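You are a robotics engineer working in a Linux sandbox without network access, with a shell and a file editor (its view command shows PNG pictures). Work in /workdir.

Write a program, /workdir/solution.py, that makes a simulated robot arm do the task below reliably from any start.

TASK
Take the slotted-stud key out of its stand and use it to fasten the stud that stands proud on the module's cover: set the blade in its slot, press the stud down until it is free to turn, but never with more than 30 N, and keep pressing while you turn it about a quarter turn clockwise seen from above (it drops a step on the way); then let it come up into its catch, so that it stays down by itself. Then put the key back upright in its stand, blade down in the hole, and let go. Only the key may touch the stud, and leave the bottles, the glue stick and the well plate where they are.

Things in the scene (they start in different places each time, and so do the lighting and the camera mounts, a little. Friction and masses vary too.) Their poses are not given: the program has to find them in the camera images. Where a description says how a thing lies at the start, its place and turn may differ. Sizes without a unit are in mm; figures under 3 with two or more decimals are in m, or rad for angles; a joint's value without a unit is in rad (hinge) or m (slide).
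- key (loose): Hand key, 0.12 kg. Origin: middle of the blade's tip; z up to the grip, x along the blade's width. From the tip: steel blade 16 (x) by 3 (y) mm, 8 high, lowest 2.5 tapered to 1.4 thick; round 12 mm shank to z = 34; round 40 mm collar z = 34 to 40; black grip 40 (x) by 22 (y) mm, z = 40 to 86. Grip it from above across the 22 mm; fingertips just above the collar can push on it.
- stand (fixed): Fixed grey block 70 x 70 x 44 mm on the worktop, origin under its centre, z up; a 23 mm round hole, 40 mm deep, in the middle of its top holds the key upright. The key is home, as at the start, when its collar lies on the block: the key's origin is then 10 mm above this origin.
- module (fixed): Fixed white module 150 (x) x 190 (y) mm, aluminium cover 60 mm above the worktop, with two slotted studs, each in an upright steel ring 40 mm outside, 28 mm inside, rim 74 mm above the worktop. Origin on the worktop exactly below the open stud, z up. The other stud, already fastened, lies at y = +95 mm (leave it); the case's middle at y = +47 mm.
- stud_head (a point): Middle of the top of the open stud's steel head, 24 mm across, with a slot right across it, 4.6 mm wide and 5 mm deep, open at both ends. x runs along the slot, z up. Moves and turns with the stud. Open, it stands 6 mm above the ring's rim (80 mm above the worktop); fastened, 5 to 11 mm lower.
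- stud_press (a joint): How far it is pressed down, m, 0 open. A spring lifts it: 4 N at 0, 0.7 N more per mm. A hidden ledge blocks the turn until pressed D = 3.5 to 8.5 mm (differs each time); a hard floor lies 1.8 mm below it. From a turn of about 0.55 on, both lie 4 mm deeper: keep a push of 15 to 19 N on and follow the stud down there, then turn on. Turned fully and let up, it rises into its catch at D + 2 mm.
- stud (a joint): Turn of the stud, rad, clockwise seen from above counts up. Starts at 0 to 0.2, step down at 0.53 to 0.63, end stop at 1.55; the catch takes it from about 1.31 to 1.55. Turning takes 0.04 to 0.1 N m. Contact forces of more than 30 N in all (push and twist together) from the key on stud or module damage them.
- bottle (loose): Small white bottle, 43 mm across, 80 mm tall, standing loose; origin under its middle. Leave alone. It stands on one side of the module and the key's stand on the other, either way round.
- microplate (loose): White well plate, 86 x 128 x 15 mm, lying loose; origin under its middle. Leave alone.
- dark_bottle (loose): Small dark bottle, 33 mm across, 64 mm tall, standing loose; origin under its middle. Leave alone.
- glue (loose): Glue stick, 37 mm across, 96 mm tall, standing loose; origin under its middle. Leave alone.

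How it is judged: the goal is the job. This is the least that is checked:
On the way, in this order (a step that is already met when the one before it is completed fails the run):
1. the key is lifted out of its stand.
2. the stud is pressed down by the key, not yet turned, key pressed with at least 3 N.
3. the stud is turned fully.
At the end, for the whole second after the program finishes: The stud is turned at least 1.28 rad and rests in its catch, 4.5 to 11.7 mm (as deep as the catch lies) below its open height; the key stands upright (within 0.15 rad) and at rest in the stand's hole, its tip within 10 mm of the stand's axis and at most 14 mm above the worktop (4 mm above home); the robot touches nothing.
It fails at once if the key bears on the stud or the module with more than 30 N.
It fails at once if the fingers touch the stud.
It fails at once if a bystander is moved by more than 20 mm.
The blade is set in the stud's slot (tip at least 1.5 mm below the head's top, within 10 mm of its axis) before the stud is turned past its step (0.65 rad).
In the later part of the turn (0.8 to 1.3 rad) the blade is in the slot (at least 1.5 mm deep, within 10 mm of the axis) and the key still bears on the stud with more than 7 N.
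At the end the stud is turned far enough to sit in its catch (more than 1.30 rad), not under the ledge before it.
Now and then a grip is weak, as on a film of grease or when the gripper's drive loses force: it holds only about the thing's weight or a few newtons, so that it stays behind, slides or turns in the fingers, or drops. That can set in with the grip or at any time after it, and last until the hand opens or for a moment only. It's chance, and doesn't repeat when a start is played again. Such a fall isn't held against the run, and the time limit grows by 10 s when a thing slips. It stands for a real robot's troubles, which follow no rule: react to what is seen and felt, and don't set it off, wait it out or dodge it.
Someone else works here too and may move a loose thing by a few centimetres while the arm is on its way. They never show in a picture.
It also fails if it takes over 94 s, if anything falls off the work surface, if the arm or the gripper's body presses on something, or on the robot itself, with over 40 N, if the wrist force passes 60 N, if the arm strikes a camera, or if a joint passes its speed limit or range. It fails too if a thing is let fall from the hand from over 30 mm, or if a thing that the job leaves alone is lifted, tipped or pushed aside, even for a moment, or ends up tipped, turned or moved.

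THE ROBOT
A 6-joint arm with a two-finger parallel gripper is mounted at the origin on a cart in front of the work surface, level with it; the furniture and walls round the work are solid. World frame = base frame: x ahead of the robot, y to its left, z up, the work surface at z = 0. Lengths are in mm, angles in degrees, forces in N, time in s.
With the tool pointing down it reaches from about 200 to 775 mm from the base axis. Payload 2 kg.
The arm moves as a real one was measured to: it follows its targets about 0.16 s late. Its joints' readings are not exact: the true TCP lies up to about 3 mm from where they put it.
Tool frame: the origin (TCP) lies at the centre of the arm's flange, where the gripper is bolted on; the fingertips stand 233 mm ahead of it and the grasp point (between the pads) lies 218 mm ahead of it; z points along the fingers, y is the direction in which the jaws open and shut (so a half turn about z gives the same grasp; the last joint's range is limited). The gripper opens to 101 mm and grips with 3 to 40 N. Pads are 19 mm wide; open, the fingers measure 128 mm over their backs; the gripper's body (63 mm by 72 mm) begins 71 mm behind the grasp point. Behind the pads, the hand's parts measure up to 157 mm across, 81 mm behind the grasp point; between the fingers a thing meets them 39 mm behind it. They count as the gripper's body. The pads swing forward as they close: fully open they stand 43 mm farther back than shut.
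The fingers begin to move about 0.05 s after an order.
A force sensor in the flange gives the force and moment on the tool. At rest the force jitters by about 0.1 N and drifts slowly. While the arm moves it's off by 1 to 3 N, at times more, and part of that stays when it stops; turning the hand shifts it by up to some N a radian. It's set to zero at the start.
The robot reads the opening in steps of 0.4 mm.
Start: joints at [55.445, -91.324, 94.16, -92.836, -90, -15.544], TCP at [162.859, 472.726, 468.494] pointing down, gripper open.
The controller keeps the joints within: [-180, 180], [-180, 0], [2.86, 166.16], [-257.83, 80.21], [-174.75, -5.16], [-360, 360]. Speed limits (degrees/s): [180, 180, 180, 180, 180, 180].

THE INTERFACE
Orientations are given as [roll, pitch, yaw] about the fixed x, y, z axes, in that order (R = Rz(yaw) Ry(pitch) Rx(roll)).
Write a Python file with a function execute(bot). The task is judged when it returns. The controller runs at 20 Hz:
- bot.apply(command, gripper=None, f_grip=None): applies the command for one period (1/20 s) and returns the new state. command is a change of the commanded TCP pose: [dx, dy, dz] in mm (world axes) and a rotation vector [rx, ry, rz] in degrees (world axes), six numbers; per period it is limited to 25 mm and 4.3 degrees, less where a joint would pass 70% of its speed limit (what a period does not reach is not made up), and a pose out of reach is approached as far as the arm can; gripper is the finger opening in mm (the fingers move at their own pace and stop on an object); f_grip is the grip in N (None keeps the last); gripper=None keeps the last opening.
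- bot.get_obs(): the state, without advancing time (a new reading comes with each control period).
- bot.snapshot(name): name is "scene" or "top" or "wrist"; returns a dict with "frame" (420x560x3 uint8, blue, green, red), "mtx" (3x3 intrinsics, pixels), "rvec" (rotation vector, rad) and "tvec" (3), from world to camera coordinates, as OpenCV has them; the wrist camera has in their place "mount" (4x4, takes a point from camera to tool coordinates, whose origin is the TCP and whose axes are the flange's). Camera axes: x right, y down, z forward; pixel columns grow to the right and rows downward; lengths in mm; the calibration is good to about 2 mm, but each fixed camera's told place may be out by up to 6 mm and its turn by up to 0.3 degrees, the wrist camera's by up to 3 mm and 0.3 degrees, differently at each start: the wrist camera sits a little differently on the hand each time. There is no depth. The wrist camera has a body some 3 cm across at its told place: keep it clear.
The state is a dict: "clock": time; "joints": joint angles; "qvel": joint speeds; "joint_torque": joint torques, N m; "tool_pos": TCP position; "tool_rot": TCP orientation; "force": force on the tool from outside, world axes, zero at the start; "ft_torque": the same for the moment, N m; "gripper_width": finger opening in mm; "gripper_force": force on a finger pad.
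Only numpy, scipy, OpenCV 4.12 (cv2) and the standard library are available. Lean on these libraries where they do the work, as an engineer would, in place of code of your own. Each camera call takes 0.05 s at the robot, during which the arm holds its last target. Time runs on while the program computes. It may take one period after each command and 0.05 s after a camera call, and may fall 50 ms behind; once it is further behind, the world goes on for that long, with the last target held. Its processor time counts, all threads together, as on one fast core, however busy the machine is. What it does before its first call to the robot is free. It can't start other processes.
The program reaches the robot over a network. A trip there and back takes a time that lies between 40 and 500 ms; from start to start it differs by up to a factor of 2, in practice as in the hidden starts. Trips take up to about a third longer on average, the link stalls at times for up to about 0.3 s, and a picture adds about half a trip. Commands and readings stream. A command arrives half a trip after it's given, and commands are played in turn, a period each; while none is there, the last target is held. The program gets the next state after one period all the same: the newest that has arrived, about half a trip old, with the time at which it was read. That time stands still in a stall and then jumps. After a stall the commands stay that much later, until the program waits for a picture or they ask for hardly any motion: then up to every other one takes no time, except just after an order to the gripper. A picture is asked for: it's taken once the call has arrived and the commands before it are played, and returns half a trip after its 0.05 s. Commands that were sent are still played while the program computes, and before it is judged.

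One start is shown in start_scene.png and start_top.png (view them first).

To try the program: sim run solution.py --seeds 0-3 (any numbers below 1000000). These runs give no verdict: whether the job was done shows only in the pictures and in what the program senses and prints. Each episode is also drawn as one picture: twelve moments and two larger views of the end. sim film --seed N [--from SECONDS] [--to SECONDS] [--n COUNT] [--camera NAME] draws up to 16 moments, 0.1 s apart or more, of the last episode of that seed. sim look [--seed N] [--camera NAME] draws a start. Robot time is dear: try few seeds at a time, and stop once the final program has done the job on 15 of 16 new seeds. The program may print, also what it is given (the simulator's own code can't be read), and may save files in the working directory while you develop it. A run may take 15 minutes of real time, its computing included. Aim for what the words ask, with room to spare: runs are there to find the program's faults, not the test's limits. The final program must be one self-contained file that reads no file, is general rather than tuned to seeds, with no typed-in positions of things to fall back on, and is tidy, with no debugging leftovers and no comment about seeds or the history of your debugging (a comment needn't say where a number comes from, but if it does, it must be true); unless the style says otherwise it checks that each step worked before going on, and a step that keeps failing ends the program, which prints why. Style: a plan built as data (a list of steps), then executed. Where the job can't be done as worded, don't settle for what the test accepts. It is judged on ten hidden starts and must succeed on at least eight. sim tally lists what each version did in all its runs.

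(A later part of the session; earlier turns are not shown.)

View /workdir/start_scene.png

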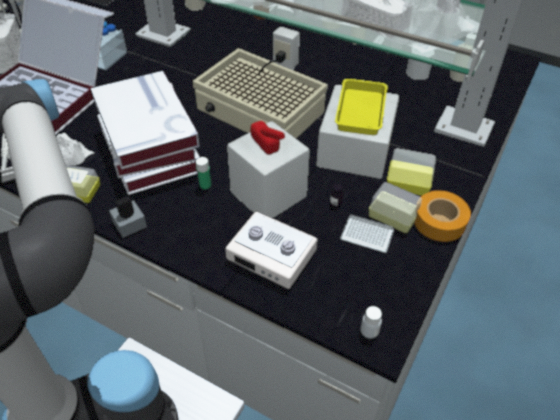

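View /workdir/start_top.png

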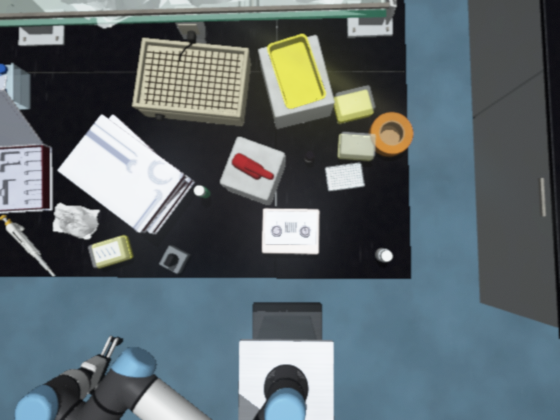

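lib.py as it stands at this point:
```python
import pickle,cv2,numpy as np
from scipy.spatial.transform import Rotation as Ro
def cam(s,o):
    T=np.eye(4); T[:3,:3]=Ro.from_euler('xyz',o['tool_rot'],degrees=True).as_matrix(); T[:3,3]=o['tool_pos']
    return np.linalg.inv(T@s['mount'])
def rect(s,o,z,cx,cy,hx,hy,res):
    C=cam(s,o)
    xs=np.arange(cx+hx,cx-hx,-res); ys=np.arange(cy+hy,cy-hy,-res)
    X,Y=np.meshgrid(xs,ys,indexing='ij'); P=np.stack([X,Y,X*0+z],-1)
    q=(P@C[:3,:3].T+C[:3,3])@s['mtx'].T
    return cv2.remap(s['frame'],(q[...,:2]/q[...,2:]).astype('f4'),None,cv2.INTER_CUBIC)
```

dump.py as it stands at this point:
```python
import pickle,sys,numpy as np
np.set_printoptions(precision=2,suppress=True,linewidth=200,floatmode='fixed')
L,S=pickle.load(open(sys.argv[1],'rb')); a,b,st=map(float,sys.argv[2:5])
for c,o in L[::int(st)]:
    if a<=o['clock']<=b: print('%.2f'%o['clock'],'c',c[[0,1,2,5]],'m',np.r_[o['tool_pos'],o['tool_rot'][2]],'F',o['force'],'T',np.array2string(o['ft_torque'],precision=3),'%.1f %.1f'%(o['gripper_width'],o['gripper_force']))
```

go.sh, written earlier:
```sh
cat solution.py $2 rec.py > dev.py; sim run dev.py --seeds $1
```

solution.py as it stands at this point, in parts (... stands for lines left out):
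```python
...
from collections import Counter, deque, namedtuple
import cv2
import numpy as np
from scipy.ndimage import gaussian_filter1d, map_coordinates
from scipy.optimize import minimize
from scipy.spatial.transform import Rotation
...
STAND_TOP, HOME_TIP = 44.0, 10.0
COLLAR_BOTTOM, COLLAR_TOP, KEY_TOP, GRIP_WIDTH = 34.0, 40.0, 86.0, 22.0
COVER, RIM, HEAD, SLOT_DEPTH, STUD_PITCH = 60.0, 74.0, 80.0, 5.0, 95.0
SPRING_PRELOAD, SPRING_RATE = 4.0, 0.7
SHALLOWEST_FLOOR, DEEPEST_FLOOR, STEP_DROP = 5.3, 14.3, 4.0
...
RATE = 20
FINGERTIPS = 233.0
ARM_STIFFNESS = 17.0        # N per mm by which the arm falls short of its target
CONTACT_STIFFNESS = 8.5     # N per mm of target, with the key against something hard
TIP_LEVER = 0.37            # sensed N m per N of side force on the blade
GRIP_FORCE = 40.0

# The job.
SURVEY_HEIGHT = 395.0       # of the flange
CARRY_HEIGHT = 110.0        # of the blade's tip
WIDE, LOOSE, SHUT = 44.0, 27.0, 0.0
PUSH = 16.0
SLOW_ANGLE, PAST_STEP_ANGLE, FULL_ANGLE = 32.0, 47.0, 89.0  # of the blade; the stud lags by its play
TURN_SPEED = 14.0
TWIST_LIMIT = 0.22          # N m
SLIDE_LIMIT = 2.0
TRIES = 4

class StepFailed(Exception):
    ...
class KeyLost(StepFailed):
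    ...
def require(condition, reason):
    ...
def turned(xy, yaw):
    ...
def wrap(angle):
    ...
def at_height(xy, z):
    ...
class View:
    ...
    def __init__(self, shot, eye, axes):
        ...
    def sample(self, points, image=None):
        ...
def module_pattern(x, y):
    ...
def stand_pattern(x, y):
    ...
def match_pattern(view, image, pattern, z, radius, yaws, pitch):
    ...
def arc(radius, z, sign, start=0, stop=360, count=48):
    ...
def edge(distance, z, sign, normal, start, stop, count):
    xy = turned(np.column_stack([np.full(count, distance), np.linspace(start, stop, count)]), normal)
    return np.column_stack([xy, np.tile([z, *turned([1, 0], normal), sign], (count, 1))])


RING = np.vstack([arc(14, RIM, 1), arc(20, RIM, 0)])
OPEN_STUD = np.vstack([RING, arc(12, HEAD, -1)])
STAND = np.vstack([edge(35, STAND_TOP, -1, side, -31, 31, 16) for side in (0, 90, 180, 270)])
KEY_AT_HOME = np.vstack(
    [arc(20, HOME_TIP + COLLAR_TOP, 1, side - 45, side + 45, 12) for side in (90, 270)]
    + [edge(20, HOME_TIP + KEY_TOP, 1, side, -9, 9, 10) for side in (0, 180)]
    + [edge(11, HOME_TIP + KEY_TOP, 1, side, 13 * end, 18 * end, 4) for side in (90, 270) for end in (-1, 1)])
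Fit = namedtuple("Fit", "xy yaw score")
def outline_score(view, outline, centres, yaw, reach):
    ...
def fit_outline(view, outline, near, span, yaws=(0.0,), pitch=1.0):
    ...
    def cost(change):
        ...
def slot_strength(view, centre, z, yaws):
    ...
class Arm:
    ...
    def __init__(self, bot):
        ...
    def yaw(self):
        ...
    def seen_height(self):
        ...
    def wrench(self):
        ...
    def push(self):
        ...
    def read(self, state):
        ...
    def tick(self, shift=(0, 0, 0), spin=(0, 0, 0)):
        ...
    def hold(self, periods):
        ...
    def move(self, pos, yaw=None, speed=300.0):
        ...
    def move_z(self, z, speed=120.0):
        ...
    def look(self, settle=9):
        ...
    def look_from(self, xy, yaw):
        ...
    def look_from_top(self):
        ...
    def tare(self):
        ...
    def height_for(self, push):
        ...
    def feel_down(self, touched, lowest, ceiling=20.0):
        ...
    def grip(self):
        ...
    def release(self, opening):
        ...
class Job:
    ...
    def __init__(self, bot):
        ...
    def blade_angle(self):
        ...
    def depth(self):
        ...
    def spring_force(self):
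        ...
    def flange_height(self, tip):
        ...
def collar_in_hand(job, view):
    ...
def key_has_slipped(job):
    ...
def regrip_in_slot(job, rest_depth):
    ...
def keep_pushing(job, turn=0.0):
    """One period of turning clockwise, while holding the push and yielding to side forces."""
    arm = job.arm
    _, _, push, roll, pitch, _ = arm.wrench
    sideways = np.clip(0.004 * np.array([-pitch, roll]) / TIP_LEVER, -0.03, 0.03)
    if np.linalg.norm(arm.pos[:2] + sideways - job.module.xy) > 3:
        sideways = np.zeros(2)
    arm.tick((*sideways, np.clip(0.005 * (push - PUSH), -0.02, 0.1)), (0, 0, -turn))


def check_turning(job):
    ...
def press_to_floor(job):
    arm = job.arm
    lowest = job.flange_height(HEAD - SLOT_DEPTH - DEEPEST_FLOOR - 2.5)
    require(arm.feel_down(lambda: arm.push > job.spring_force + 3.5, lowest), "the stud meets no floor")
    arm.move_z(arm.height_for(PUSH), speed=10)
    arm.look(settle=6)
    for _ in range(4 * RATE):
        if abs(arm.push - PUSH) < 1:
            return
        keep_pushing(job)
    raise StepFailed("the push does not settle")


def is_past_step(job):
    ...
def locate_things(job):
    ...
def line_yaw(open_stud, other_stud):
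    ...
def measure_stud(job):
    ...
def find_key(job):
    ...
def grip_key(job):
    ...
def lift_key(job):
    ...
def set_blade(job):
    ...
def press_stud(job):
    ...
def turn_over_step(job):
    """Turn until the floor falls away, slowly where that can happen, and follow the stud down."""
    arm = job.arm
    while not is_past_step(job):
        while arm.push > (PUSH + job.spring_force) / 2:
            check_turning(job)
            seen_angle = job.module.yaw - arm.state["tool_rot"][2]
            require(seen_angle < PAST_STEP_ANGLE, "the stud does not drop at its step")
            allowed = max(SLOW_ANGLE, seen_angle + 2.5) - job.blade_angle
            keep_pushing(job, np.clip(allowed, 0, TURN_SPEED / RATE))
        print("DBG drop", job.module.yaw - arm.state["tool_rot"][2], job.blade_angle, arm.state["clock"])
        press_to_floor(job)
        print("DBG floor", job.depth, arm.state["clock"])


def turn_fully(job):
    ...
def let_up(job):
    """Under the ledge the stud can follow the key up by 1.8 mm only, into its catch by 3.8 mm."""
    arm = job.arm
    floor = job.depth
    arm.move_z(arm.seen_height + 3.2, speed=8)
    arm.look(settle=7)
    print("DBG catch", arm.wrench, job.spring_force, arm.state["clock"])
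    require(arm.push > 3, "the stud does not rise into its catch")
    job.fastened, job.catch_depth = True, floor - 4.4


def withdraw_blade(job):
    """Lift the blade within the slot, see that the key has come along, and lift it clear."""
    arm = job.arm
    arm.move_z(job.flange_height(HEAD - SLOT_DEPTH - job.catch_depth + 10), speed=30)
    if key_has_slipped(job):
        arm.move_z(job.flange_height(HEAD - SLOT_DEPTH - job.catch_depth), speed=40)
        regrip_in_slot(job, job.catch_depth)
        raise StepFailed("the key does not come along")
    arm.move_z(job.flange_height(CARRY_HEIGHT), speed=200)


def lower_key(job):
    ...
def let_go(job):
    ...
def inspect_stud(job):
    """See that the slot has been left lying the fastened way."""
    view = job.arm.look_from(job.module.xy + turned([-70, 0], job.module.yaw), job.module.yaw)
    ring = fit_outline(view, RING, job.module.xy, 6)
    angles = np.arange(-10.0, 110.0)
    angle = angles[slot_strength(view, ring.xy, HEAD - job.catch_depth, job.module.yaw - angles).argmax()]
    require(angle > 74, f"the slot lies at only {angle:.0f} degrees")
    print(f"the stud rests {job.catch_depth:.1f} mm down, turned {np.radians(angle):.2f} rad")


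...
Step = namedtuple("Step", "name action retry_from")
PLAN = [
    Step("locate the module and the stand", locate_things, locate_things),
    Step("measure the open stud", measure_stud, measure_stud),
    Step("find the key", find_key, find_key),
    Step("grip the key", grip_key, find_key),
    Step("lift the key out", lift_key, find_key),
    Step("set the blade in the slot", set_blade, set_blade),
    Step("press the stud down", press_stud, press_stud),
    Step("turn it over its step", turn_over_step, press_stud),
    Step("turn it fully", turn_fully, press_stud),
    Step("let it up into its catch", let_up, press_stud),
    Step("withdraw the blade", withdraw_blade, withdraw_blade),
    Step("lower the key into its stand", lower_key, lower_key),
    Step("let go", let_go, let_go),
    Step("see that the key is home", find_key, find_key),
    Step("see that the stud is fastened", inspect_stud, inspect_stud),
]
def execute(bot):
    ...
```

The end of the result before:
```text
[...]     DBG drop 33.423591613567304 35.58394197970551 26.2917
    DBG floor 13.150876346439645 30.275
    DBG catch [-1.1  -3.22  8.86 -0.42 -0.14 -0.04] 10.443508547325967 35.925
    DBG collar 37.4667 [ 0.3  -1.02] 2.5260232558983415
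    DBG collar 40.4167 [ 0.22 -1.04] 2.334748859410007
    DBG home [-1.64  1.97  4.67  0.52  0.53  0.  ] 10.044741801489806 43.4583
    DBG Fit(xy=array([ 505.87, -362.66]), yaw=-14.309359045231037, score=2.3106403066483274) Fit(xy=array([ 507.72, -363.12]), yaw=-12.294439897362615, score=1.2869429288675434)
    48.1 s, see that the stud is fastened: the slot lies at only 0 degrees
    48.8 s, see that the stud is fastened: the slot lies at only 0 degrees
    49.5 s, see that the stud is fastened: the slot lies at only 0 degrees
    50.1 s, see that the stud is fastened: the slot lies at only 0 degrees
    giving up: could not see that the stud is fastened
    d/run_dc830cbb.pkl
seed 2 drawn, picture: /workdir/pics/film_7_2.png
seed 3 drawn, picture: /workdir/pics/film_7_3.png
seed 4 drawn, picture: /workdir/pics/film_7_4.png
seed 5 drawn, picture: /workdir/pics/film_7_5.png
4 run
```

```bash
cd /workdir; python3 -c "
from lib import *
rows=[]
for f,st,k in (('e2699932',(539,-99.6),(521,-326)),('1d9881c7',(570.8,-105.5),(510.6,211)),('06bef1b6',(518,-28),(482,295)),('dc830cbb',(549,-16),(506,-363))):
  L,S=pickle.load(open('d/run_%s.pkl'%f,'rb')); W=[s for s in S if s[0]=='wrist']
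  last=[s for s in W if s[2]['tool_pos'][2]>394]
  rows.append(np.hstack([rect(W[1][1],W[1][2],80,*st,24,24,.15),rect(W[3][1],W[3][2],80,*st,24,24,.15),rect(W[-1][1],W[-1][2],72,*st,24,24,.15)]+[np.clip(rect(s[1],s[2],50,*k,48,48,.3)*1.6,0,255).astype('u1') for s in last[5:7]]))
cv2.imwrite('m.png',np.vstack(rows))"; python3 dump.py d/run_06bef1b6.pkl 20 37 3
```

View /workdir/m.png

```text
20.02 c [517.81 -28.11 348.10 -23.18] m [517.79 -28.11 348.32 -23.18] F [ 1.35  4.70 -1.29] T [ 0.142 -0.036 -0.051] 21.0 36.5
20.32 c [517.81 -28.11 347.99 -23.18] m [517.79 -28.11 347.97 -23.18] F [ 1.20  4.65 -1.11] T [ 0.159 -0.043 -0.045] 21.0 36.5
20.48 c [517.81 -28.11 347.05 -23.18] m [517.79 -28.11 347.92 -23.18] F [ 1.35  4.48 -0.89] T [ 0.143 -0.031 -0.051] 21.0 36.5
20.64 c [517.81 -28.11 345.16 -23.18] m [517.79 -28.11 347.38 -23.18] F [ 1.18  4.67 -0.86] T [ 0.131 -0.019 -0.069] 21.0 36.5
20.78 c [517.81 -28.11 343.07 -23.18] m [517.79 -28.11 346.10 -23.18] F [ 0.80  4.47 -0.30] T [ 0.135  0.010 -0.045] 21.0 36.7
20.93 c [517.81 -28.11 341.81 -23.18] m [517.80 -28.11 344.59 -23.18] F [-0.14  4.54  3.61] T [ 0.242  0.374 -0.052] 21.4 37.4
21.09 c [517.81 -28.11 341.23 -23.18] m [517.80 -28.10 342.83 -23.18] F [-0.58  4.94  4.94] T [ 0.255  0.449 -0.054] 21.4 37.7
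21.24 c [517.81 -28.11 340.22 -23.18] m [517.80 -28.10 341.96 -23.18] F [-0.67  4.92  5.89] T [ 0.281  0.519 -0.053] 21.4 37.8
21.39 c [517.81 -28.11 339.47 -23.18] m [517.80 -28.10 341.12 -23.18] F [-0.76  5.12  6.30] T [ 0.286  0.559 -0.033] 21.4 38.0
21.54 c [517.81 -28.11 338.74 -23.18] m [517.80 -28.10 340.37 -23.18] F [-0.90  5.13  6.50] T [ 0.309  0.631 -0.031] 21.4 38.1
21.68 c [517.81 -28.11 337.97 -23.18] m [517.80 -28.10 339.65 -23.17] F [-0.83  5.58  7.61] T [ 0.328  0.660 -0.055] 21.4 38.2
21.84 c [517.81 -28.11 337.28 -23.18] m [517.80 -28.10 338.88 -23.17] F [-1.02  5.48  7.95] T [ 0.323  0.692 -0.041] 21.4 38.3
21.99 c [517.81 -28.11 336.64 -23.18] m [517.80 -28.10 338.25 -23.17] F [-0.93  5.39  8.50] T [ 0.341  0.737 -0.066] 21.4 38.4
22.13 c [517.81 -28.11 335.98 -23.18] m [517.81 -28.10 337.62 -23.18] F [-1.08  5.27  8.64] T [ 0.350  0.767 -0.034] 21.4 38.5
22.29 c [517.81 -28.11 335.38 -23.18] m [517.80 -28.09 336.95 -23.17] F [-0.69  5.22  8.97] T [ 0.367  0.807 -0.070] 21.4 38.6
22.42 c [517.81 -28.11 334.79 -23.18] m [517.80 -28.10 336.44 -23.17] F [-0.93  5.59  9.30] T [ 0.378  0.842 -0.067] 21.4 38.7
22.58 c [517.81 -28.11 334.64 -23.18] m [517.81 -28.09 336.05 -23.17] F [-2.75  5.63 15.66] T [ 0.532  1.496 -0.052] 21.4 40.3
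22.73 c [517.81 -28.11 335.11 -23.18] m [517.80 -28.08 335.84 -23.17] F [-3.68  6.04 18.44] T [ 0.627  1.817 -0.063] 21.4 41.0
22.89 c [517.81 -28.11 335.11 -23.18] m [517.79 -28.07 335.98 -23.17] F [-2.84  5.49 15.74] T [ 0.553  1.529 -0.040] 21.4 40.6
23.23 c [517.78 -28.11 335.11 -24.58] m [517.79 -28.08 336.03 -23.17] F [-2.62  5.71 15.12] T [ 0.545  1.462 -0.050] 21.4 40.4
23.37 c [517.73 -28.09 335.11 -26.68] m [517.79 -28.08 336.04 -23.71] F [-2.88  5.28 14.70] T [ 0.510  1.449 -0.024] 21.4 40.4
23.53 c [517.68 -28.08 335.11 -28.78] m [517.75 -28.07 336.05 -25.61] F [-2.62  5.72 14.58] T [ 0.493  1.345 -0.030] 21.4 40.3
23.68 c [517.64 -28.07 335.10 -30.88] m [517.74 -28.07 336.06 -27.58] F [-1.59  5.10 14.60] T [ 0.390  0.941 -0.005] 21.4 40.1
23.83 c [517.61 -28.06 335.09 -32.98] m [517.74 -28.08 336.09 -29.65] F [ 0.15  4.99 14.21] T [ 0.326  0.587 -0.025] 21.4 39.9
23.98 c [517.59 -28.05 335.07 -35.08] m [517.73 -28.07 336.09 -31.74] F [ 0.01  5.11 12.94] T [ 0.332  0.382 -0.007] 21.4 39.7
24.13 c [517.58 -28.05 335.05 -37.18] m [517.69 -28.05 336.07 -33.84] F [ 0.36  5.45 13.55] T [0.445 0.503 0.030] 21.4 39.7
24.26 c [517.56 -28.04 335.02 -39.28] m [517.68 -28.06 336.07 -35.59] F [-0.15  5.89 13.21] T [0.442 0.641 0.016] 21.4 39.8
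24.43 c [517.54 -28.03 335.00 -41.38] m [517.66 -28.06 336.04 -38.04] F [ 0.46  5.13 13.26] T [ 0.359  0.653 -0.004] 21.4 39.8
24.57 c [517.52 -28.03 334.97 -43.48] m [517.64 -28.04 336.02 -39.98] F [ 0.91  5.03 13.12] T [ 0.135  0.344 -0.012] 21.4 39.8
24.73 c [517.50 -28.02 334.94 -45.18] m [517.62 -28.05 336.00 -42.14] F [ 0.82  5.73 13.21] T [ 0.385  0.582 -0.003] 21.4 39.8
24.88 c [517.49 -28.01 334.92 -45.92] m [517.61 -28.05 335.95 -44.03] F [ 0.44  5.13 13.19] T [ 0.319  0.475 -0.006] 21.4 39.7
25.02 c [517.47 -28.01 334.89 -47.33] m [517.59 -28.04 335.92 -45.10] F [ 0.98  4.85 12.84] T [0.267 0.446 0.002] 21.4 39.7
25.18 c [517.46 -28.01 334.86 -48.57] m [517.58 -28.04 335.89 -46.52] F [ 1.40  5.49 12.55] T [ 0.249  0.369 -0.019] 21.4 39.6
25.32 c [517.46 -28.01 334.29 -48.57] m [517.56 -28.04 335.83 -47.63] F [ 0.98  4.60 12.07] T [0.196 0.335 0.003] 21.4 39.5
25.48 c [517.46 -28.01 334.13 -48.57] m [517.56 -28.03 335.53 -48.39] F [ 0.84  5.00 14.06] T [ 0.248  0.501 -0.010] 21.4 39.8
25.63 c [517.46 -28.01 334.48 -48.57] m [517.56 -28.03 335.37 -48.54] F [ 0.82  5.20 14.97] T [ 0.300  0.577 -0.007] 21.4 40.0
25.78 c [517.46 -28.01 334.48 -48.57] m [517.56 -28.03 335.40 -48.56] F [ 1.01  5.23 14.08] T [0.277 0.471 0.003] 21.4 39.9
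26.17 c [517.45 -28.01 334.47 -48.57] m [517.56 -28.04 335.51 -48.57] F [ 1.25  5.25 13.80] T [ 0.249  0.440 -0.004] 21.4 39.9
26.32 c [517.44 -28.00 334.45 -48.57] m [517.56 -28.03 335.51 -48.57] F [ 1.39  5.34 13.82] T [0.258 0.430 0.004] 21.4 39.9
26.46 c [517.42 -28.00 334.43 -48.57] m [517.55 -28.03 335.51 -48.57] F [ 1.13  5.20 13.66] T [ 0.252  0.409 -0.017] 21.4 39.9
26.62 c [517.41 -28.00 334.41 -48.57] m [517.54 -28.03 335.49 -48.57] F [ 1.06  5.29 13.96] T [ 0.257  0.413 -0.011] 21.4 39.9
26.77 c [517.39 -27.99 334.39 -48.57] m [517.52 -28.03 335.48 -48.57] F [ 1.42  5.19 13.87] T [ 0.263  0.403 -0.002] 21.4 39.9
26.92 c [517.38 -27.99 334.38 -48.57] m [517.51 -28.02 335.47 -48.57] F [ 1.22  5.22 13.90] T [0.241 0.396 0.005] 21.4 39.9
27.05 c [517.37 -27.98 334.36 -48.57] m [517.50 -28.02 335.46 -48.57] F [ 1.18  5.24 14.07] T [ 0.248  0.383 -0.005] 21.4 39.9
27.21 c [517.35 -27.98 334.34 -49.97] m [517.49 -28.02 335.45 -48.57] F [ 1.50  5.24 14.23] T [ 0.242  0.372 -0.012] 21.4 39.9
27.36 c [517.34 -27.98 334.33 -51.29] m [517.48 -28.02 335.44 -49.10] F [ 1.77  5.66 14.04] T [ 0.278  0.309 -0.000] 21.4 39.8
27.51 c [517.33 -27.97 334.31 -52.52] m [517.45 -28.04 335.24 -50.54] F [2.67 4.25 9.57] T [-0.077 -0.064 -0.012] 21.4 38.9
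27.67 c [517.33 -27.97 333.47 -52.52] m [517.46 -28.05 335.16 -51.80] F [2.43 4.37 9.81] T [-0.051 -0.098 -0.016] 21.4 38.9
27.79 c [517.33 -27.97 333.13 -52.52] m [517.46 -28.05 334.71 -52.33] F [2.83 4.31 9.87] T [-0.039 -0.092 -0.028] 21.4 38.9
27.95 c [517.33 -27.97 332.70 -52.52] m [517.46 -28.05 334.30 -52.49] F [ 2.55  4.25 10.64] T [-0.036 -0.047 -0.034] 21.4 39.0
28.11 c [517.33 -27.97 332.32 -52.52] m [517.46 -28.05 333.86 -52.51] F [ 2.44  4.23 10.55] T [-0.026 -0.024 -0.016] 21.4 39.1
28.27 c [517.33 -27.97 331.93 -52.52] m [517.46 -28.05 333.48 -52.52] F [ 2.68  4.36 10.86] T [-0.019  0.001 -0.012] 21.4 39.1
28.41 c [517.33 -27.97 331.70 -52.52] m [517.46 -28.05 333.11 -52.52] F [ 2.47  4.18 11.54] T [-0.014  0.025 -0.026] 21.4 39.1
28.54 c [517.33 -27.97 331.27 -52.52] m [517.46 -28.05 332.83 -52.52] F [ 2.40  4.01 11.56] T [-0.025  0.056 -0.018] 21.4 39.2
28.71 c [517.33 -27.97 330.94 -52.52] m [517.46 -28.05 332.44 -52.52] F [ 2.22  4.11 11.94] T [-0.005  0.077 -0.019] 21.4 39.2
28.87 c [517.33 -27.97 330.65 -52.52] m [517.46 -28.04 332.16 -52.52] F [ 1.54  4.29 14.11] T [ 0.074  0.310 -0.022] 21.4 39.7
29.02 c [517.33 -27.97 330.68 -52.52] m [517.46 -28.03 332.00 -52.52] F [ 0.93  4.89 16.52] T [ 0.188  0.585 -0.022] 21.4 40.3
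29.17 c [517.33 -27.97 331.13 -52.52] m [517.45 -28.02 331.96 -52.52] F [ 0.48  5.03 16.96] T [ 0.214  0.659 -0.013] 21.4 40.4
29.32 c [517.33 -27.97 331.13 -52.52] m [517.45 -28.03 332.09 -52.52] F [ 1.48  4.37 14.25] T [ 0.114  0.373 -0.021] 21.4 40.0
29.64 c [517.33 -27.97 331.12 -52.52] m [517.46 -28.04 332.18 -52.52] F [ 1.80  4.42 12.83] T [ 0.071  0.213 -0.022] 21.4 39.7
29.78 c [517.32 -27.97 331.09 -52.52] m [517.46 -28.04 332.17 -52.52] F [ 1.75  4.59 13.22] T [ 0.073  0.210 -0.029] 21.4 39.7
29.94 c [517.31 -27.98 331.06 -52.52] m [517.46 -28.04 332.16 -52.52] F [ 1.82  4.52 13.30] T [ 0.080  0.223 -0.029] 21.4 39.7
30.09 c [517.30 -27.98 331.03 -52.52] m [517.45 -28.04 332.15 -52.52] F [ 1.74  4.41 13.33] T [ 0.098  0.227 -0.028] 21.4 39.7
30.24 c [517.30 -27.98 331.01 -52.52] m [517.44 -28.04 332.13 -52.52] F [ 1.92  4.82 13.56] T [ 0.103  0.253 -0.035] 21.4 39.8
30.39 c [517.29 -27.98 330.99 -52.52] m [517.44 -28.04 332.12 -52.52] F [ 1.57  4.78 13.70] T [ 0.123  0.248 -0.032] 21.4 39.8
30.54 c [517.28 -27.98 330.97 -52.52] m [517.43 -28.04 332.12 -52.52] F [ 1.57  4.92 13.81] T [ 0.135  0.277 -0.017] 21.4 39.8
30.69 c [517.27 -27.98 330.95 -52.52] m [517.42 -28.04 332.10 -52.52] F [ 1.68  4.78 13.94] T [ 0.138  0.275 -0.021] 21.4 39.8
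30.84 c [517.26 -27.98 330.93 -53.92] m [517.41 -28.04 332.10 -52.52] F [ 1.62  4.87 14.30] T [ 0.130  0.264 -0.015] 21.4 39.8
30.99 c [517.25 -27.98 330.92 -56.02] m [517.41 -28.04 332.09 -53.05] F [ 1.26  5.02 13.99] T [ 0.152  0.254 -0.020] 21.4 39.9
31.13 c [517.24 -27.98 330.91 -58.12] m [517.40 -28.04 332.09 -54.65] F [ 2.59  5.02 14.50] T [ 0.134  0.229 -0.019] 21.4 39.9
31.29 c [517.23 -27.98 330.90 -60.22] m [517.38 -28.04 332.07 -56.78] F [ 1.63  4.49 15.26] T [0.114 0.275 0.002] 21.4 39.9
31.44 c [517.22 -27.98 330.90 -62.32] m [517.37 -28.05 332.07 -58.87] F [ 1.49  4.67 14.50] T [ 0.068  0.338 -0.011] 21.4 40.0
31.59 c [517.21 -27.98 330.90 -64.42] m [517.36 -28.06 332.07 -60.97] F [ 1.93  4.25 14.21] T [ 0.093  0.304 -0.013] 21.4 40.0
31.73 c [517.20 -27.98 330.89 -66.52] m [517.35 -28.05 332.06 -62.95] F [ 1.59  4.64 14.63] T [ 0.090  0.297 -0.013] 21.4 40.0
31.89 c [517.18 -27.99 330.89 -68.62] m [517.34 -28.06 332.05 -65.17] F [ 2.24  4.51 14.38] T [ 0.044  0.304 -0.006] 21.4 40.0
32.04 c [517.17 -27.99 330.88 -70.72] m [517.32 -28.06 332.05 -67.27] F [ 2.38  4.53 15.15] T [ 0.079  0.314 -0.009] 21.4 40.0
32.19 c [517.16 -27.99 330.88 -72.82] m [517.32 -28.06 332.05 -69.37] F [ 2.24  4.49 14.54] T [ 0.029  0.366 -0.010] 21.4 40.0
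32.34 c [517.15 -27.99 330.87 -74.92] m [517.30 -28.07 332.05 -71.47] F [ 2.83  4.99 14.86] T [ 0.032  0.378 -0.017] 21.4 40.0
32.49 c [517.14 -28.00 330.87 -77.02] m [517.29 -28.08 332.05 -73.57] F [ 2.09  4.15 14.46] T [ 0.041  0.341 -0.024] 21.4 40.0
32.64 c [517.12 -28.00 330.86 -79.12] m [517.27 -28.08 332.05 -75.67] F [ 2.07  4.41 15.35] T [ 0.035  0.411 -0.015] 21.4 40.0
32.78 c [517.11 -28.00 330.87 -81.22] m [517.26 -28.08 332.03 -77.65] F [ 2.31  4.26 15.81] T [ 0.016  0.405 -0.010] 21.4 40.0
32.94 c [517.10 -28.01 330.87 -83.32] m [517.25 -28.08 332.05 -79.87] F [ 2.23  3.28 14.86] T [ 0.002  0.370 -0.016] 21.4 40.0
33.09 c [517.08 -28.01 330.87 -85.42] m [517.24 -28.09 332.05 -81.97] F [ 2.20  3.96 15.30] T [ 0.006  0.373 -0.008] 21.4 40.0
33.24 c [517.07 -28.02 330.88 -87.52] m [517.22 -28.09 332.04 -84.07] F [ 2.89  4.16 15.14] T [-0.002  0.405 -0.019] 21.4 40.0
33.39 c [517.06 -28.02 330.88 -89.62] m [517.20 -28.09 332.04 -86.17] F [ 3.05  3.64 14.53] T [-0.000  0.402 -0.029] 21.4 40.0
33.52 c [517.04 -28.02 330.88 -91.72] m [517.19 -28.10 332.04 -88.04] F [ 3.19  3.97 15.13] T [-0.000  0.375 -0.010] 21.4 40.0
33.69 c [517.03 -28.03 330.88 -93.82] m [517.18 -28.10 332.04 -90.37] F [ 3.35  3.57 15.70] T [-0.010  0.414 -0.005] 21.4 40.0
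33.83 c [517.01 -28.03 330.89 -95.92] m [517.16 -28.11 332.04 -92.35] F [ 3.22  4.02 14.96] T [ 0.005  0.426 -0.022] 21.4 40.0
33.84 c [517.00 -28.04 330.89 -98.02] m [517.16 -28.11 332.04 -92.47] F [ 3.87  4.34 14.98] T [ 0.012  0.397 -0.023] 21.4 40.0
34.14 c [ 516.99  -28.04  330.88 -100.12] m [517.14 -28.12 332.04 -95.64] F [ 3.32  3.55 14.79] T [ 0.011  0.420 -0.033] 21.4 40.0
34.29 c [ 516.97  -28.04  330.88 -102.18] m [517.13 -28.12 332.04 -96.64] F [ 2.95  3.85 15.26] T [ 0.014  0.417 -0.003] 21.4 39.9
34.44 c [ 516.96  -28.05  330.88 -102.18] m [517.12 -28.12 332.04 -98.48] F [ 3.35  3.61 14.25] T [-0.007  0.415 -0.017] 21.4 39.9
34.59 c [ 516.94  -28.05  330.87 -102.18] m [ 517.10  -28.12  332.04 -100.52] F [ 3.70  3.13 15.31] T [-0.019  0.419 -0.030] 21.4 39.9
34.74 c [ 516.93  -28.06  330.87 -102.18] m [ 517.09  -28.13  332.03 -101.82] F [ 3.41  3.66 14.89] T [ 0.011  0.414 -0.022] 21.4 39.9
34.89 c [ 516.93  -28.06  331.21 -102.18] m [ 517.07  -28.13  332.03 -102.11] F [ 3.89  3.53 14.65] T [ 0.002  0.366 -0.026] 21.4 39.9
35.04 c [ 516.93  -28.06  332.06 -102.18] m [ 517.05  -28.14  332.14 -102.17] F [ 4.20  3.37 13.07] T [-0.089  0.230 -0.033] 21.4 39.7
35.18 c [ 516.93  -28.06  333.25 -102.18] m [ 517.04  -28.14  332.54 -102.18] F [ 4.12  3.15 11.51] T [-0.100  0.112 -0.046] 21.4 39.2
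35.34 c [ 516.93  -28.06  334.38 -102.18] m [ 517.04  -28.14  333.47 -102.18] F [ 4.51  2.98 10.13] T [-0.140  0.037 -0.025] 21.4 39.1
35.49 c [ 516.93  -28.06  335.06 -102.18] m [ 517.04  -28.15  334.53 -102.18] F [4.48 3.48 9.60] T [-0.138  0.001 -0.033] 21.4 38.9
35.63 c [ 516.93  -28.06  335.23 -102.18] m [ 517.04  -28.15  335.39 -102.18] F [4.62 3.28 9.23] T [-0.162 -0.038 -0.034] 21.4 38.7
35.79 c [ 516.93  -28.06  335.23 -102.18] m [ 517.04  -28.15  335.88 -102.18] F [4.89 3.29 8.59] T [-0.159 -0.105 -0.023] 21.4 38.7
35.94 c [ 516.93  -28.06  335.23 -102.18] m [ 517.04  -28.16  335.99 -102.18] F [4.84 3.18 8.71] T [-0.184 -0.143 -0.016] 21.4 38.6
36.27 c [ 516.93  -28.06  336.43 -102.18] m [ 517.04  -28.16  336.03 -102.18] F [4.92 3.29 8.67] T [-0.171 -0.178 -0.042] 21.4 38.6
36.41 c [ 516.93  -28.06  339.43 -102.18] m [ 517.03  -28.15  336.38 -102.18] F [6.15 2.78 3.29] T [-0.299 -0.588 -0.048] 21.4 37.2
36.57 c [ 516.93  -28.06  343.43 -102.18] m [ 517.02  -28.10  337.96 -102.18] F [ 8.05  3.71 -3.35] T [ 0.016 -1.209 -0.070] 21.0 35.7
36.72 c [ 516.93  -28.06  345.83 -102.18] m [ 516.94  -28.06  341.32 -102.18] F [ 4.84  3.91 -2.64] T [ 0.106 -0.147 -0.070] 21.0 36.1
36.87 c [ 516.93  -28.06  346.43 -102.18] m [ 516.92  -28.06  344.28 -102.18] F [ 4.96  3.90 -1.98] T [ 0.094 -0.134 -0.072] 21.0 36.1
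```

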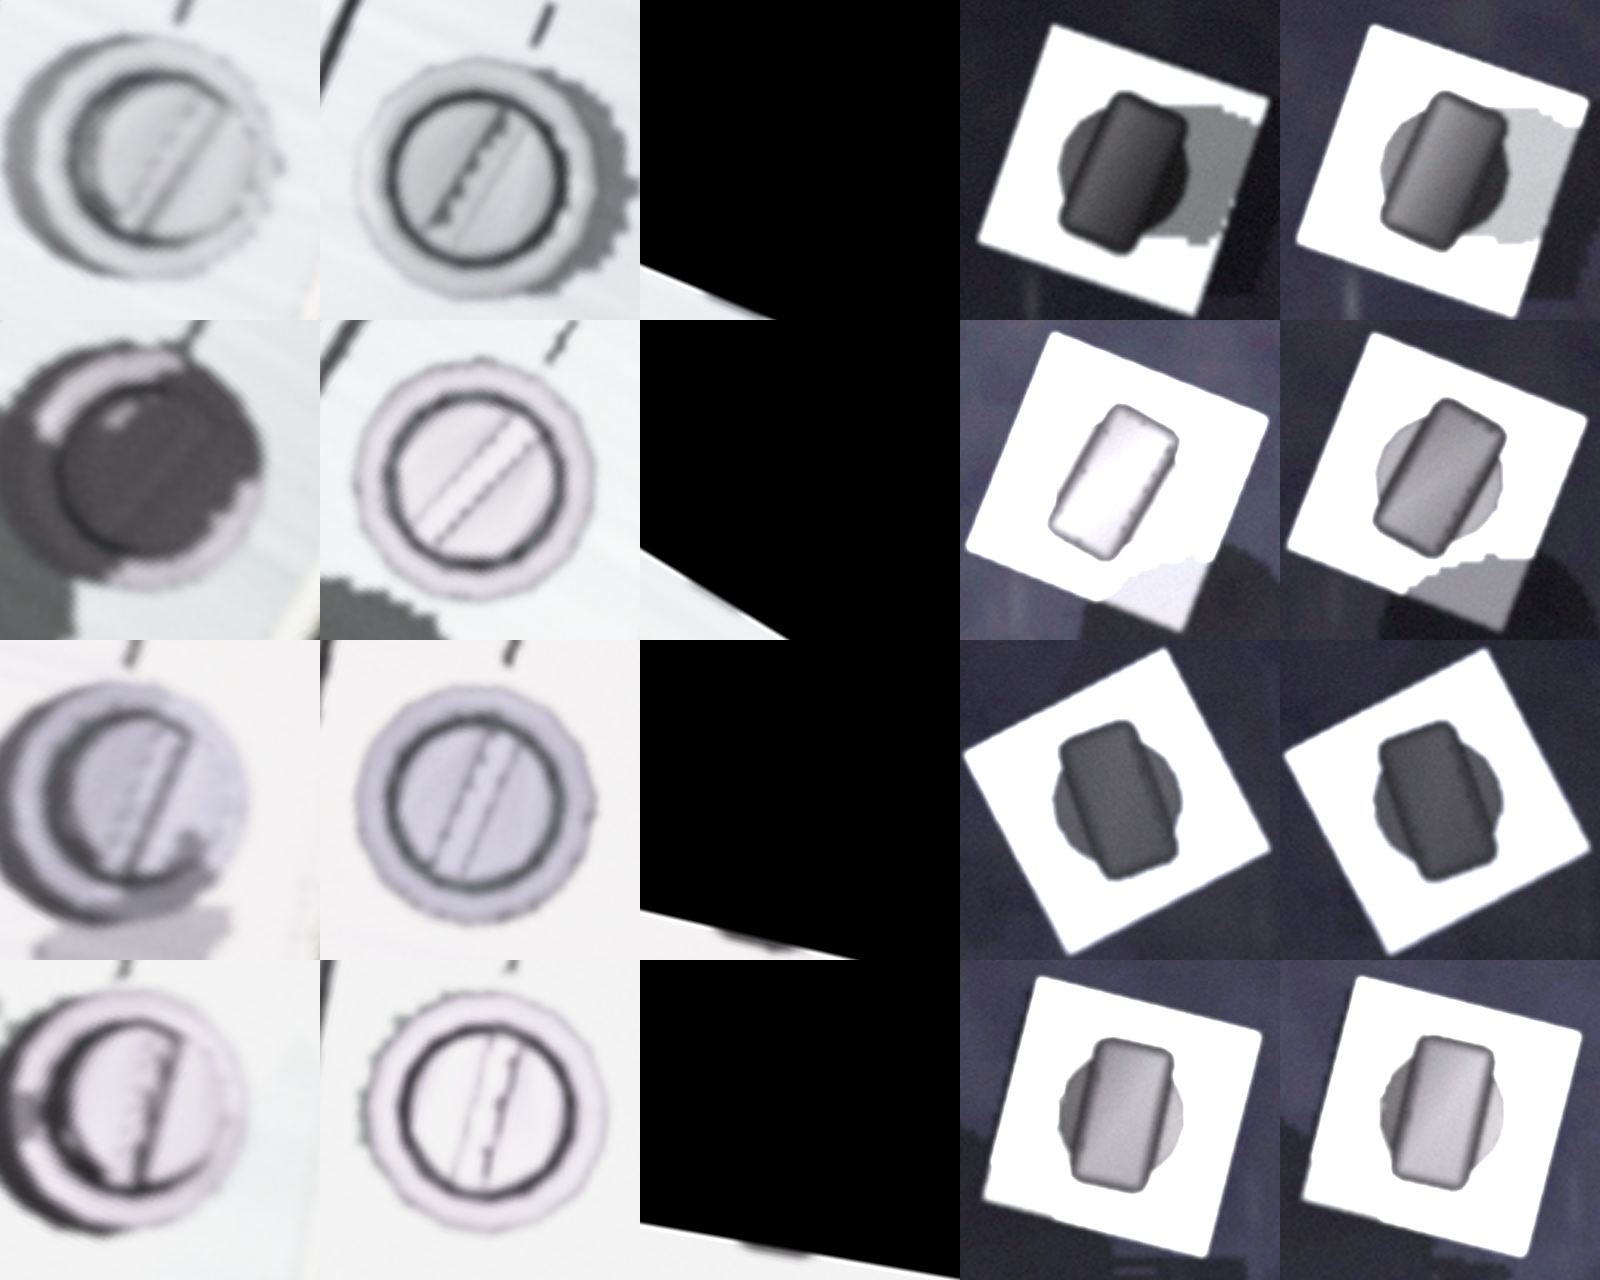

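```bash
cd /workdir; python3 - <<'E'
s=open('solution.py').read()
def R(a,b):
    global s
    assert s.count(a)==1,a
    s=s.replace(a,b)
R("job.module.xy + turned([-70, 0], job.module.yaw), job.module.yaw)","job.module.xy + turned([60, 0], job.module.yaw), job.module.yaw)")
R("    + [edge(11, HOME_TIP + KEY_TOP, 1, side, 13 * end, 18 * end, 4) for side in (90, 270) for end in (-1, 1)])",
  "    + [edge(11, HOME_TIP + KEY_TOP, 1, side, -18, 18, 14) for side in (90, 270)])")
R("PUSH = 16.0","PUSH = 16.5")
R("np.clip(0.005 * (push - PUSH), -0.02, 0.1)","np.clip(0.007 * (push - PUSH), -0.025, 0.1)")
R("abs(arm.push - PUSH) < 1:","abs(arm.push - PUSH) < 1.4:")
R("    arm.move_z(arm.height_for(PUSH), speed=10)\n    arm.look(settle=6)","    arm.move_z(arm.height_for(PUSH + 0.5), speed=10)\n    arm.hold(8)")
R("arm.push > (PUSH + job.spring_force) / 2:","arm.push > 0.4 * PUSH + 0.6 * job.spring_force:")
R("    arm.move_z(arm.seen_height + 3.2, speed=8)","    arm.move(at_height((arm.pos[:2] + job.module.xy) / 2, arm.seen_height + 3.2), speed=8)")
R("    arm.move_z(job.flange_height(HEAD - SLOT_DEPTH - job.catch_depth + 10), speed=30)","    arm.move(at_height(job.module.xy, job.flange_height(HEAD - SLOT_DEPTH - job.catch_depth + 1)), speed=15)\n    arm.move_z(arm.pos[2] + 8, speed=40)")
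open('solution.py','w').write(s)
E
cat > t4.py <<'E'
import pickle,glob,numpy as np
from solution import *
from lib import cam
np.set_printoptions(precision=2,suppress=True)
for f,k in (('e2699932',(521,-326)),('1d9881c7',(510.6,211)),('06bef1b6',(482,295)),('dc830cbb',(506,-363))):
  L,S=pickle.load(open('d/run_%s.pkl'%f,'rb')); W=[s for s in S if s[0]=='wrist' and s[2]['tool_pos'][2]>394]
  for n,s,o in W[5:7]:
    T=np.linalg.inv(cam(s,o)); v=View(s,T[:3,3],T[:3,:3]); st=fit_outline(v,STAND,np.array(k),8,np.arange(-45,45,5),1.5)
    print(st.xy,fit_outline(v,KEY_AT_HOME,st.xy,6,np.arange(-90,90,10.)))
E
python3 t4.py; sh go.sh 10-15 | grep -v "DBG Fit\|DBG \[array"
```

```text
[ 517.97 -326.88] Fit(xy=array([ 518.09, -326.96]), yaw=np.float64(-24.532274159853287), score=np.float64(1.7099092687141602))
[ 517.92 -326.63] Fit(xy=array([ 517.64, -327.08]), yaw=np.float64(-24.29515298779393), score=np.float64(1.642983102961941))
[510.05 212.2 ] Fit(xy=array([509.04, 212.2 ]), yaw=np.float64(-29.45365301199482), score=np.float64(1.2804140786378297))
[510.16 212.05] Fit(xy=array([511.05, 211.37]), yaw=np.float64(-29.118925442509212), score=np.float64(1.8203051980532021))
[481.74 296.07] Fit(xy=array([481.52, 296.06]), yaw=np.float64(19.582799412640533), score=np.float64(1.6447977507398663))
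[481.66 295.95] Fit(xy=array([481.74, 295.87]), yaw=np.float64(19.973551861502525), score=np.float64(1.6606841721919159))
[ 507.28 -363.4 ] Fit(xy=array([ 506.36, -362.91]), yaw=np.float64(-12.642054978279923), score=np.float64(1.4928890726664958))
[ 507.28 -363.29] Fit(xy=array([ 507.12, -363.35]), yaw=np.float64(-11.324229309660906), score=np.float64(1.4302213053950317))
seed 10: ran (45.99 s, 0.35 s of it while the program computed)
  peaks (forces smoothed over 0.04 s; joint_speed as a share of its limit): {'wrist_N': 22.75, 'joint_speed': 0.61}
  printed:
    DBG [ 467.9  -107.82    2.34    2.67] 0.23148489715100595 -11.164689883978898 7.0 8.375
    DBG hang 271.4048843971701 21.0 36.90292814680568
    DBG collar 15.1083 [-1.02 -1.69] 2.4901083853726385
    DBG collar 16.0667 [-1.09 -1.6 ] 2.4560403802018356
    DBG collar 18.6417 [-1.23 -1.6 ] 2.660201387317519
    DBG set [-0.09 -0.05 -0.06 -0.02 -0.02 -0.  ] 20.1667
    DBG floor 9.863447594437048 [-4.06  2.22 17.87  0.78  1.55 -0.01] 0.9332265648684483 22.7167
    DBG drop 34.863349460199586 36.94325549488306 25.1667
    DBG floor 13.725621644377554 27.2167
    DBG catch [ 0.39 -1.79  9.17 -0.    0.23 -0.03] 10.936728742168878 32.8417
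    DBG collar 34.2583 [-0.98 -1.72] 2.4871953453925877
    DBG collar 37.3333 [-1.09 -1.48] 2.4997222762591957
    DBG home [-2.22  2.1   6.81  0.74  0.78  0.01] 9.944520443546878 40.3917
    the stud rests 9.4 mm down, turned 1.40 rad
    done
    d/run_16d5f4bc.pkl
seed 11: ran (46.7 s, 0.32 s of it while the program computed)
  peaks (forces smoothed over 0.04 s; joint_speed as a share of its limit): {'wrist_N': 21.13, 'joint_speed': 0.5}
  printed:
    DBG [481.42 -44.14   3.15  -0.95] 0.06692726671837335 -23.20207769975278 10.0 8.1833
    DBG hang 271.58633442918074 21.0 35.93931523617357
    DBG collar 14.7333 [-0.93 -1.12] 2.5419870506109814
    DBG collar 15.7 [-0.82 -1.08] 2.3256284019817626
    DBG collar 18.5417 [-1.22 -1.17] 2.805370063477241
    DBG set [ 0.15 -0.35 -0.41 -0.    0.   -0.01] 20.1167
    DBG floor 11.333584966044953 [-4.39  1.63 17.44  0.52  1.6   0.01] 0.9575941540429653 23.025
    DBG drop 33.78073442297092 35.8427696029288 25.125
    DBG floor 15.195603629541665 27.5167
    DBG catch [ 0.49  0.87 10.02 -0.07  0.51  0.03] 11.974912126395385 33.0333
    DBG collar 34.3333 [-1.14 -1.24] 2.8088210525359423
    DBG collar 37.725 [-1.   -1.07] 2.277294350072975
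    DBG home [-3.86 -0.9   7.78 -0.31  1.21 -0.02] 9.890753380225533 40.9667
    the stud rests 10.9 mm down, turned 1.40 rad
    done
    d/run_0e2e83b9.pkl
seed 12: ran (88.11 s, 0.33 s of it while the program computed)
  peaks (forces smoothed over 0.04 s; joint_speed as a share of its limit): {'wrist_N': 22.64, 'joint_speed': 0.49}
  printed:
    DBG [544.92  -9.87  -0.5    0.75] 0.10445458457604673 -12.296050374273813 2.0 8.1833
    DBG hang 271.3538853637884 21.375 36.431357619783284
    DBG collar 14.6917 [-2.09 -1.69] 2.5565585075435275
    DBG collar 15.6583 [-2.19 -1.59] 2.5105706755137946
    DBG collar 18.6083 [-2.32 -1.44] 2.7535048146734873
    DBG set [-0.11  0.22 -0.18 -0.02  0.01  0.  ] 20.1167
    DBG floor 10.90080874309939 [-4.42  0.79 16.18  0.34  1.57  0.  ] 1.0605286085700527 23.0083
    DBG drop 35.21303646566601 37.20011787264882 25.8167
    37.8 s, turn it over its step: the stud meets no floor
    49.8 s, press the stud down: the stud meets no floor
    61.8 s, press the stud down: the stud meets no floor
    73.8 s, press the stud down: the stud meets no floor
    85.8 s, press the stud down: the stud meets no floor
    giving up: could not press the stud down
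    d/run_ab2fc183.pkl
seed 13: ran (45.79 s, 0.22 s of it while the program computed)
  peaks (forces smoothed over 0.04 s; joint_speed as a share of its limit): {'wrist_N': 26.42, 'joint_speed': 0.49}
  printed:
    DBG [520.92 -75.29   0.2   -1.62] 0.10434930085217786 44.06976779193317 10.0 8.5667
    DBG hang 271.37916461920537 21.375 36.001768049869796
    DBG collar 15.1167 [-2.51 -1.17] 2.338133812558548
    DBG collar 16.0917 [-2.3  -1.13] 2.206258219992396
    DBG collar 18.9333 [-2.57 -0.97] 2.4064510081107797
    DBG set [ 0.01 -0.18  0.2   0.01 -0.    0.01] 20.45
    DBG floor 7.73133154723763 [-4.22  1.63 17.01  0.54  1.57  0.  ] 0.9813480956738658 22.85
    DBG drop 36.38839035582348 38.56180209181073 25.55
    DBG floor 11.579260352855158 27.35
    DBG catch [ 3.4  -0.18  8.39 -0.14  0.02 -0.06] 9.499761244302551 32.675
    DBG collar 34.0833 [-2.29 -1.16] 2.0546261740096177
    DBG collar 36.8333 [-2.48 -1.08] 2.217699618268347
    DBG home [-1.87 -0.13  4.12 -0.12  0.59 -0.01] 9.83807468463209 39.9917
    the stud rests 7.3 mm down, turned 1.41 rad
    done
    d/run_fa508b6b.pkl
seed 14: ran (45.37 s, 0.28 s of it while the program computed)
  peaks (forces smoothed over 0.04 s; joint_speed as a share of its limit): {'wrist_N': 25.76, 'joint_speed': 0.54}
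  printed:
    DBG [521.13 -53.12   1.59  -0.12] 0.12305972648323404 -3.5052504721110114 7.0 8.2583
    DBG hang 271.3465528055574 21.0 36.336801797165776
    DBG collar 15.0417 [-1.33 -1.66] 2.029343906943176
    DBG collar 16.025 [-1.4  -1.43] 1.943766127636467
    DBG collar 18.9417 [-1.5  -1.56] 1.9775785582187313
    DBG set [-0.18  0.11  0.04 -0.    0.02 -0.01] 20.65
    DBG floor 6.649823871728302 [-4.31  1.39 17.17  0.53  1.64 -0.01] 0.9976414494433925 22.4917
    DBG drop 35.92231142306294 37.939663108467386 25.05
    DBG floor 10.493433499674609 26.65
    DBG catch [ 0.55  0.05  7.58 -0.28  0.05  0.05] 8.790248716932785 32.25
    DBG collar 33.5667 [-1.24 -1.66] 1.8012808827623186
    DBG collar 36.4083 [-1.51 -1.19] 1.9469309523197555
    DBG home [-1.12  0.74  4.17  0.46  0.38 -0.  ] 9.912315540255179 39.4083
    the stud rests 6.2 mm down, turned 1.59 rad
    done
    d/run_ecac0433.pkl
seed 15: ran (45.08 s, 0.28 s of it while the program computed)
  peaks (forces smoothed over 0.04 s; joint_speed as a share of its limit): {'wrist_N': 29.5, 'joint_speed': 0.59}
  printed:
    DBG [ 531.04 -117.47    0.66    3.1 ] 0.08142231541562239 18.39473768385638 8.0 8.3333
    DBG hang 271.04249458285506 21.375 39.32785152582255
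    DBG collar 14.375 [-0.86 -1.38] 2.205868235405558
    DBG collar 15.3 [-0.77 -1.37] 2.1140308326478685
    DBG collar 17.6833 [-0.98 -1.25] 2.2938548741020477
    DBG set [ 0.02  0.45  0.32 -0.01  0.    0.  ] 19.1583
    DBG floor 7.3022407330340116 [-3.8   1.72 16.54  0.69  1.52  0.  ] 1.0231753538907356 21.05
    DBG drop 35.164033245385625 37.09817676251167 23.3583
    DBG floor 11.19875336784935 25.9083
    DBG catch [-1.46 -2.29  8.19 -0.29  0.03  0.01] 9.177976530992424 31.3083
    DBG collar 32.575 [-0.74 -1.41] 2.0586250672425153
    DBG collar 35.5667 [-0.89 -1.25] 2.02395945438584
    DBG home [-3.97  2.95  9.93  1.02  1.12  0.01] 9.956304581849224 39.5167
    the stud rests 6.9 mm down, turned 1.40 rad
    done
    d/run_18f2ac48.pkl
seed 10 drawn, picture: /workdir/pics/film_13_10.png
seed 11 drawn, picture: /workdir/pics/film_13_11.png
seed 12 drawn, picture: /workdir/pics/film_13_12.png
seed 13 drawn, picture: /workdir/pics/film_13_13.png
seed 14 drawn, picture: /workdir/pics/film_13_14.png
seed 15 drawn, picture: /workdir/pics/film_13_15.png
6 run
```

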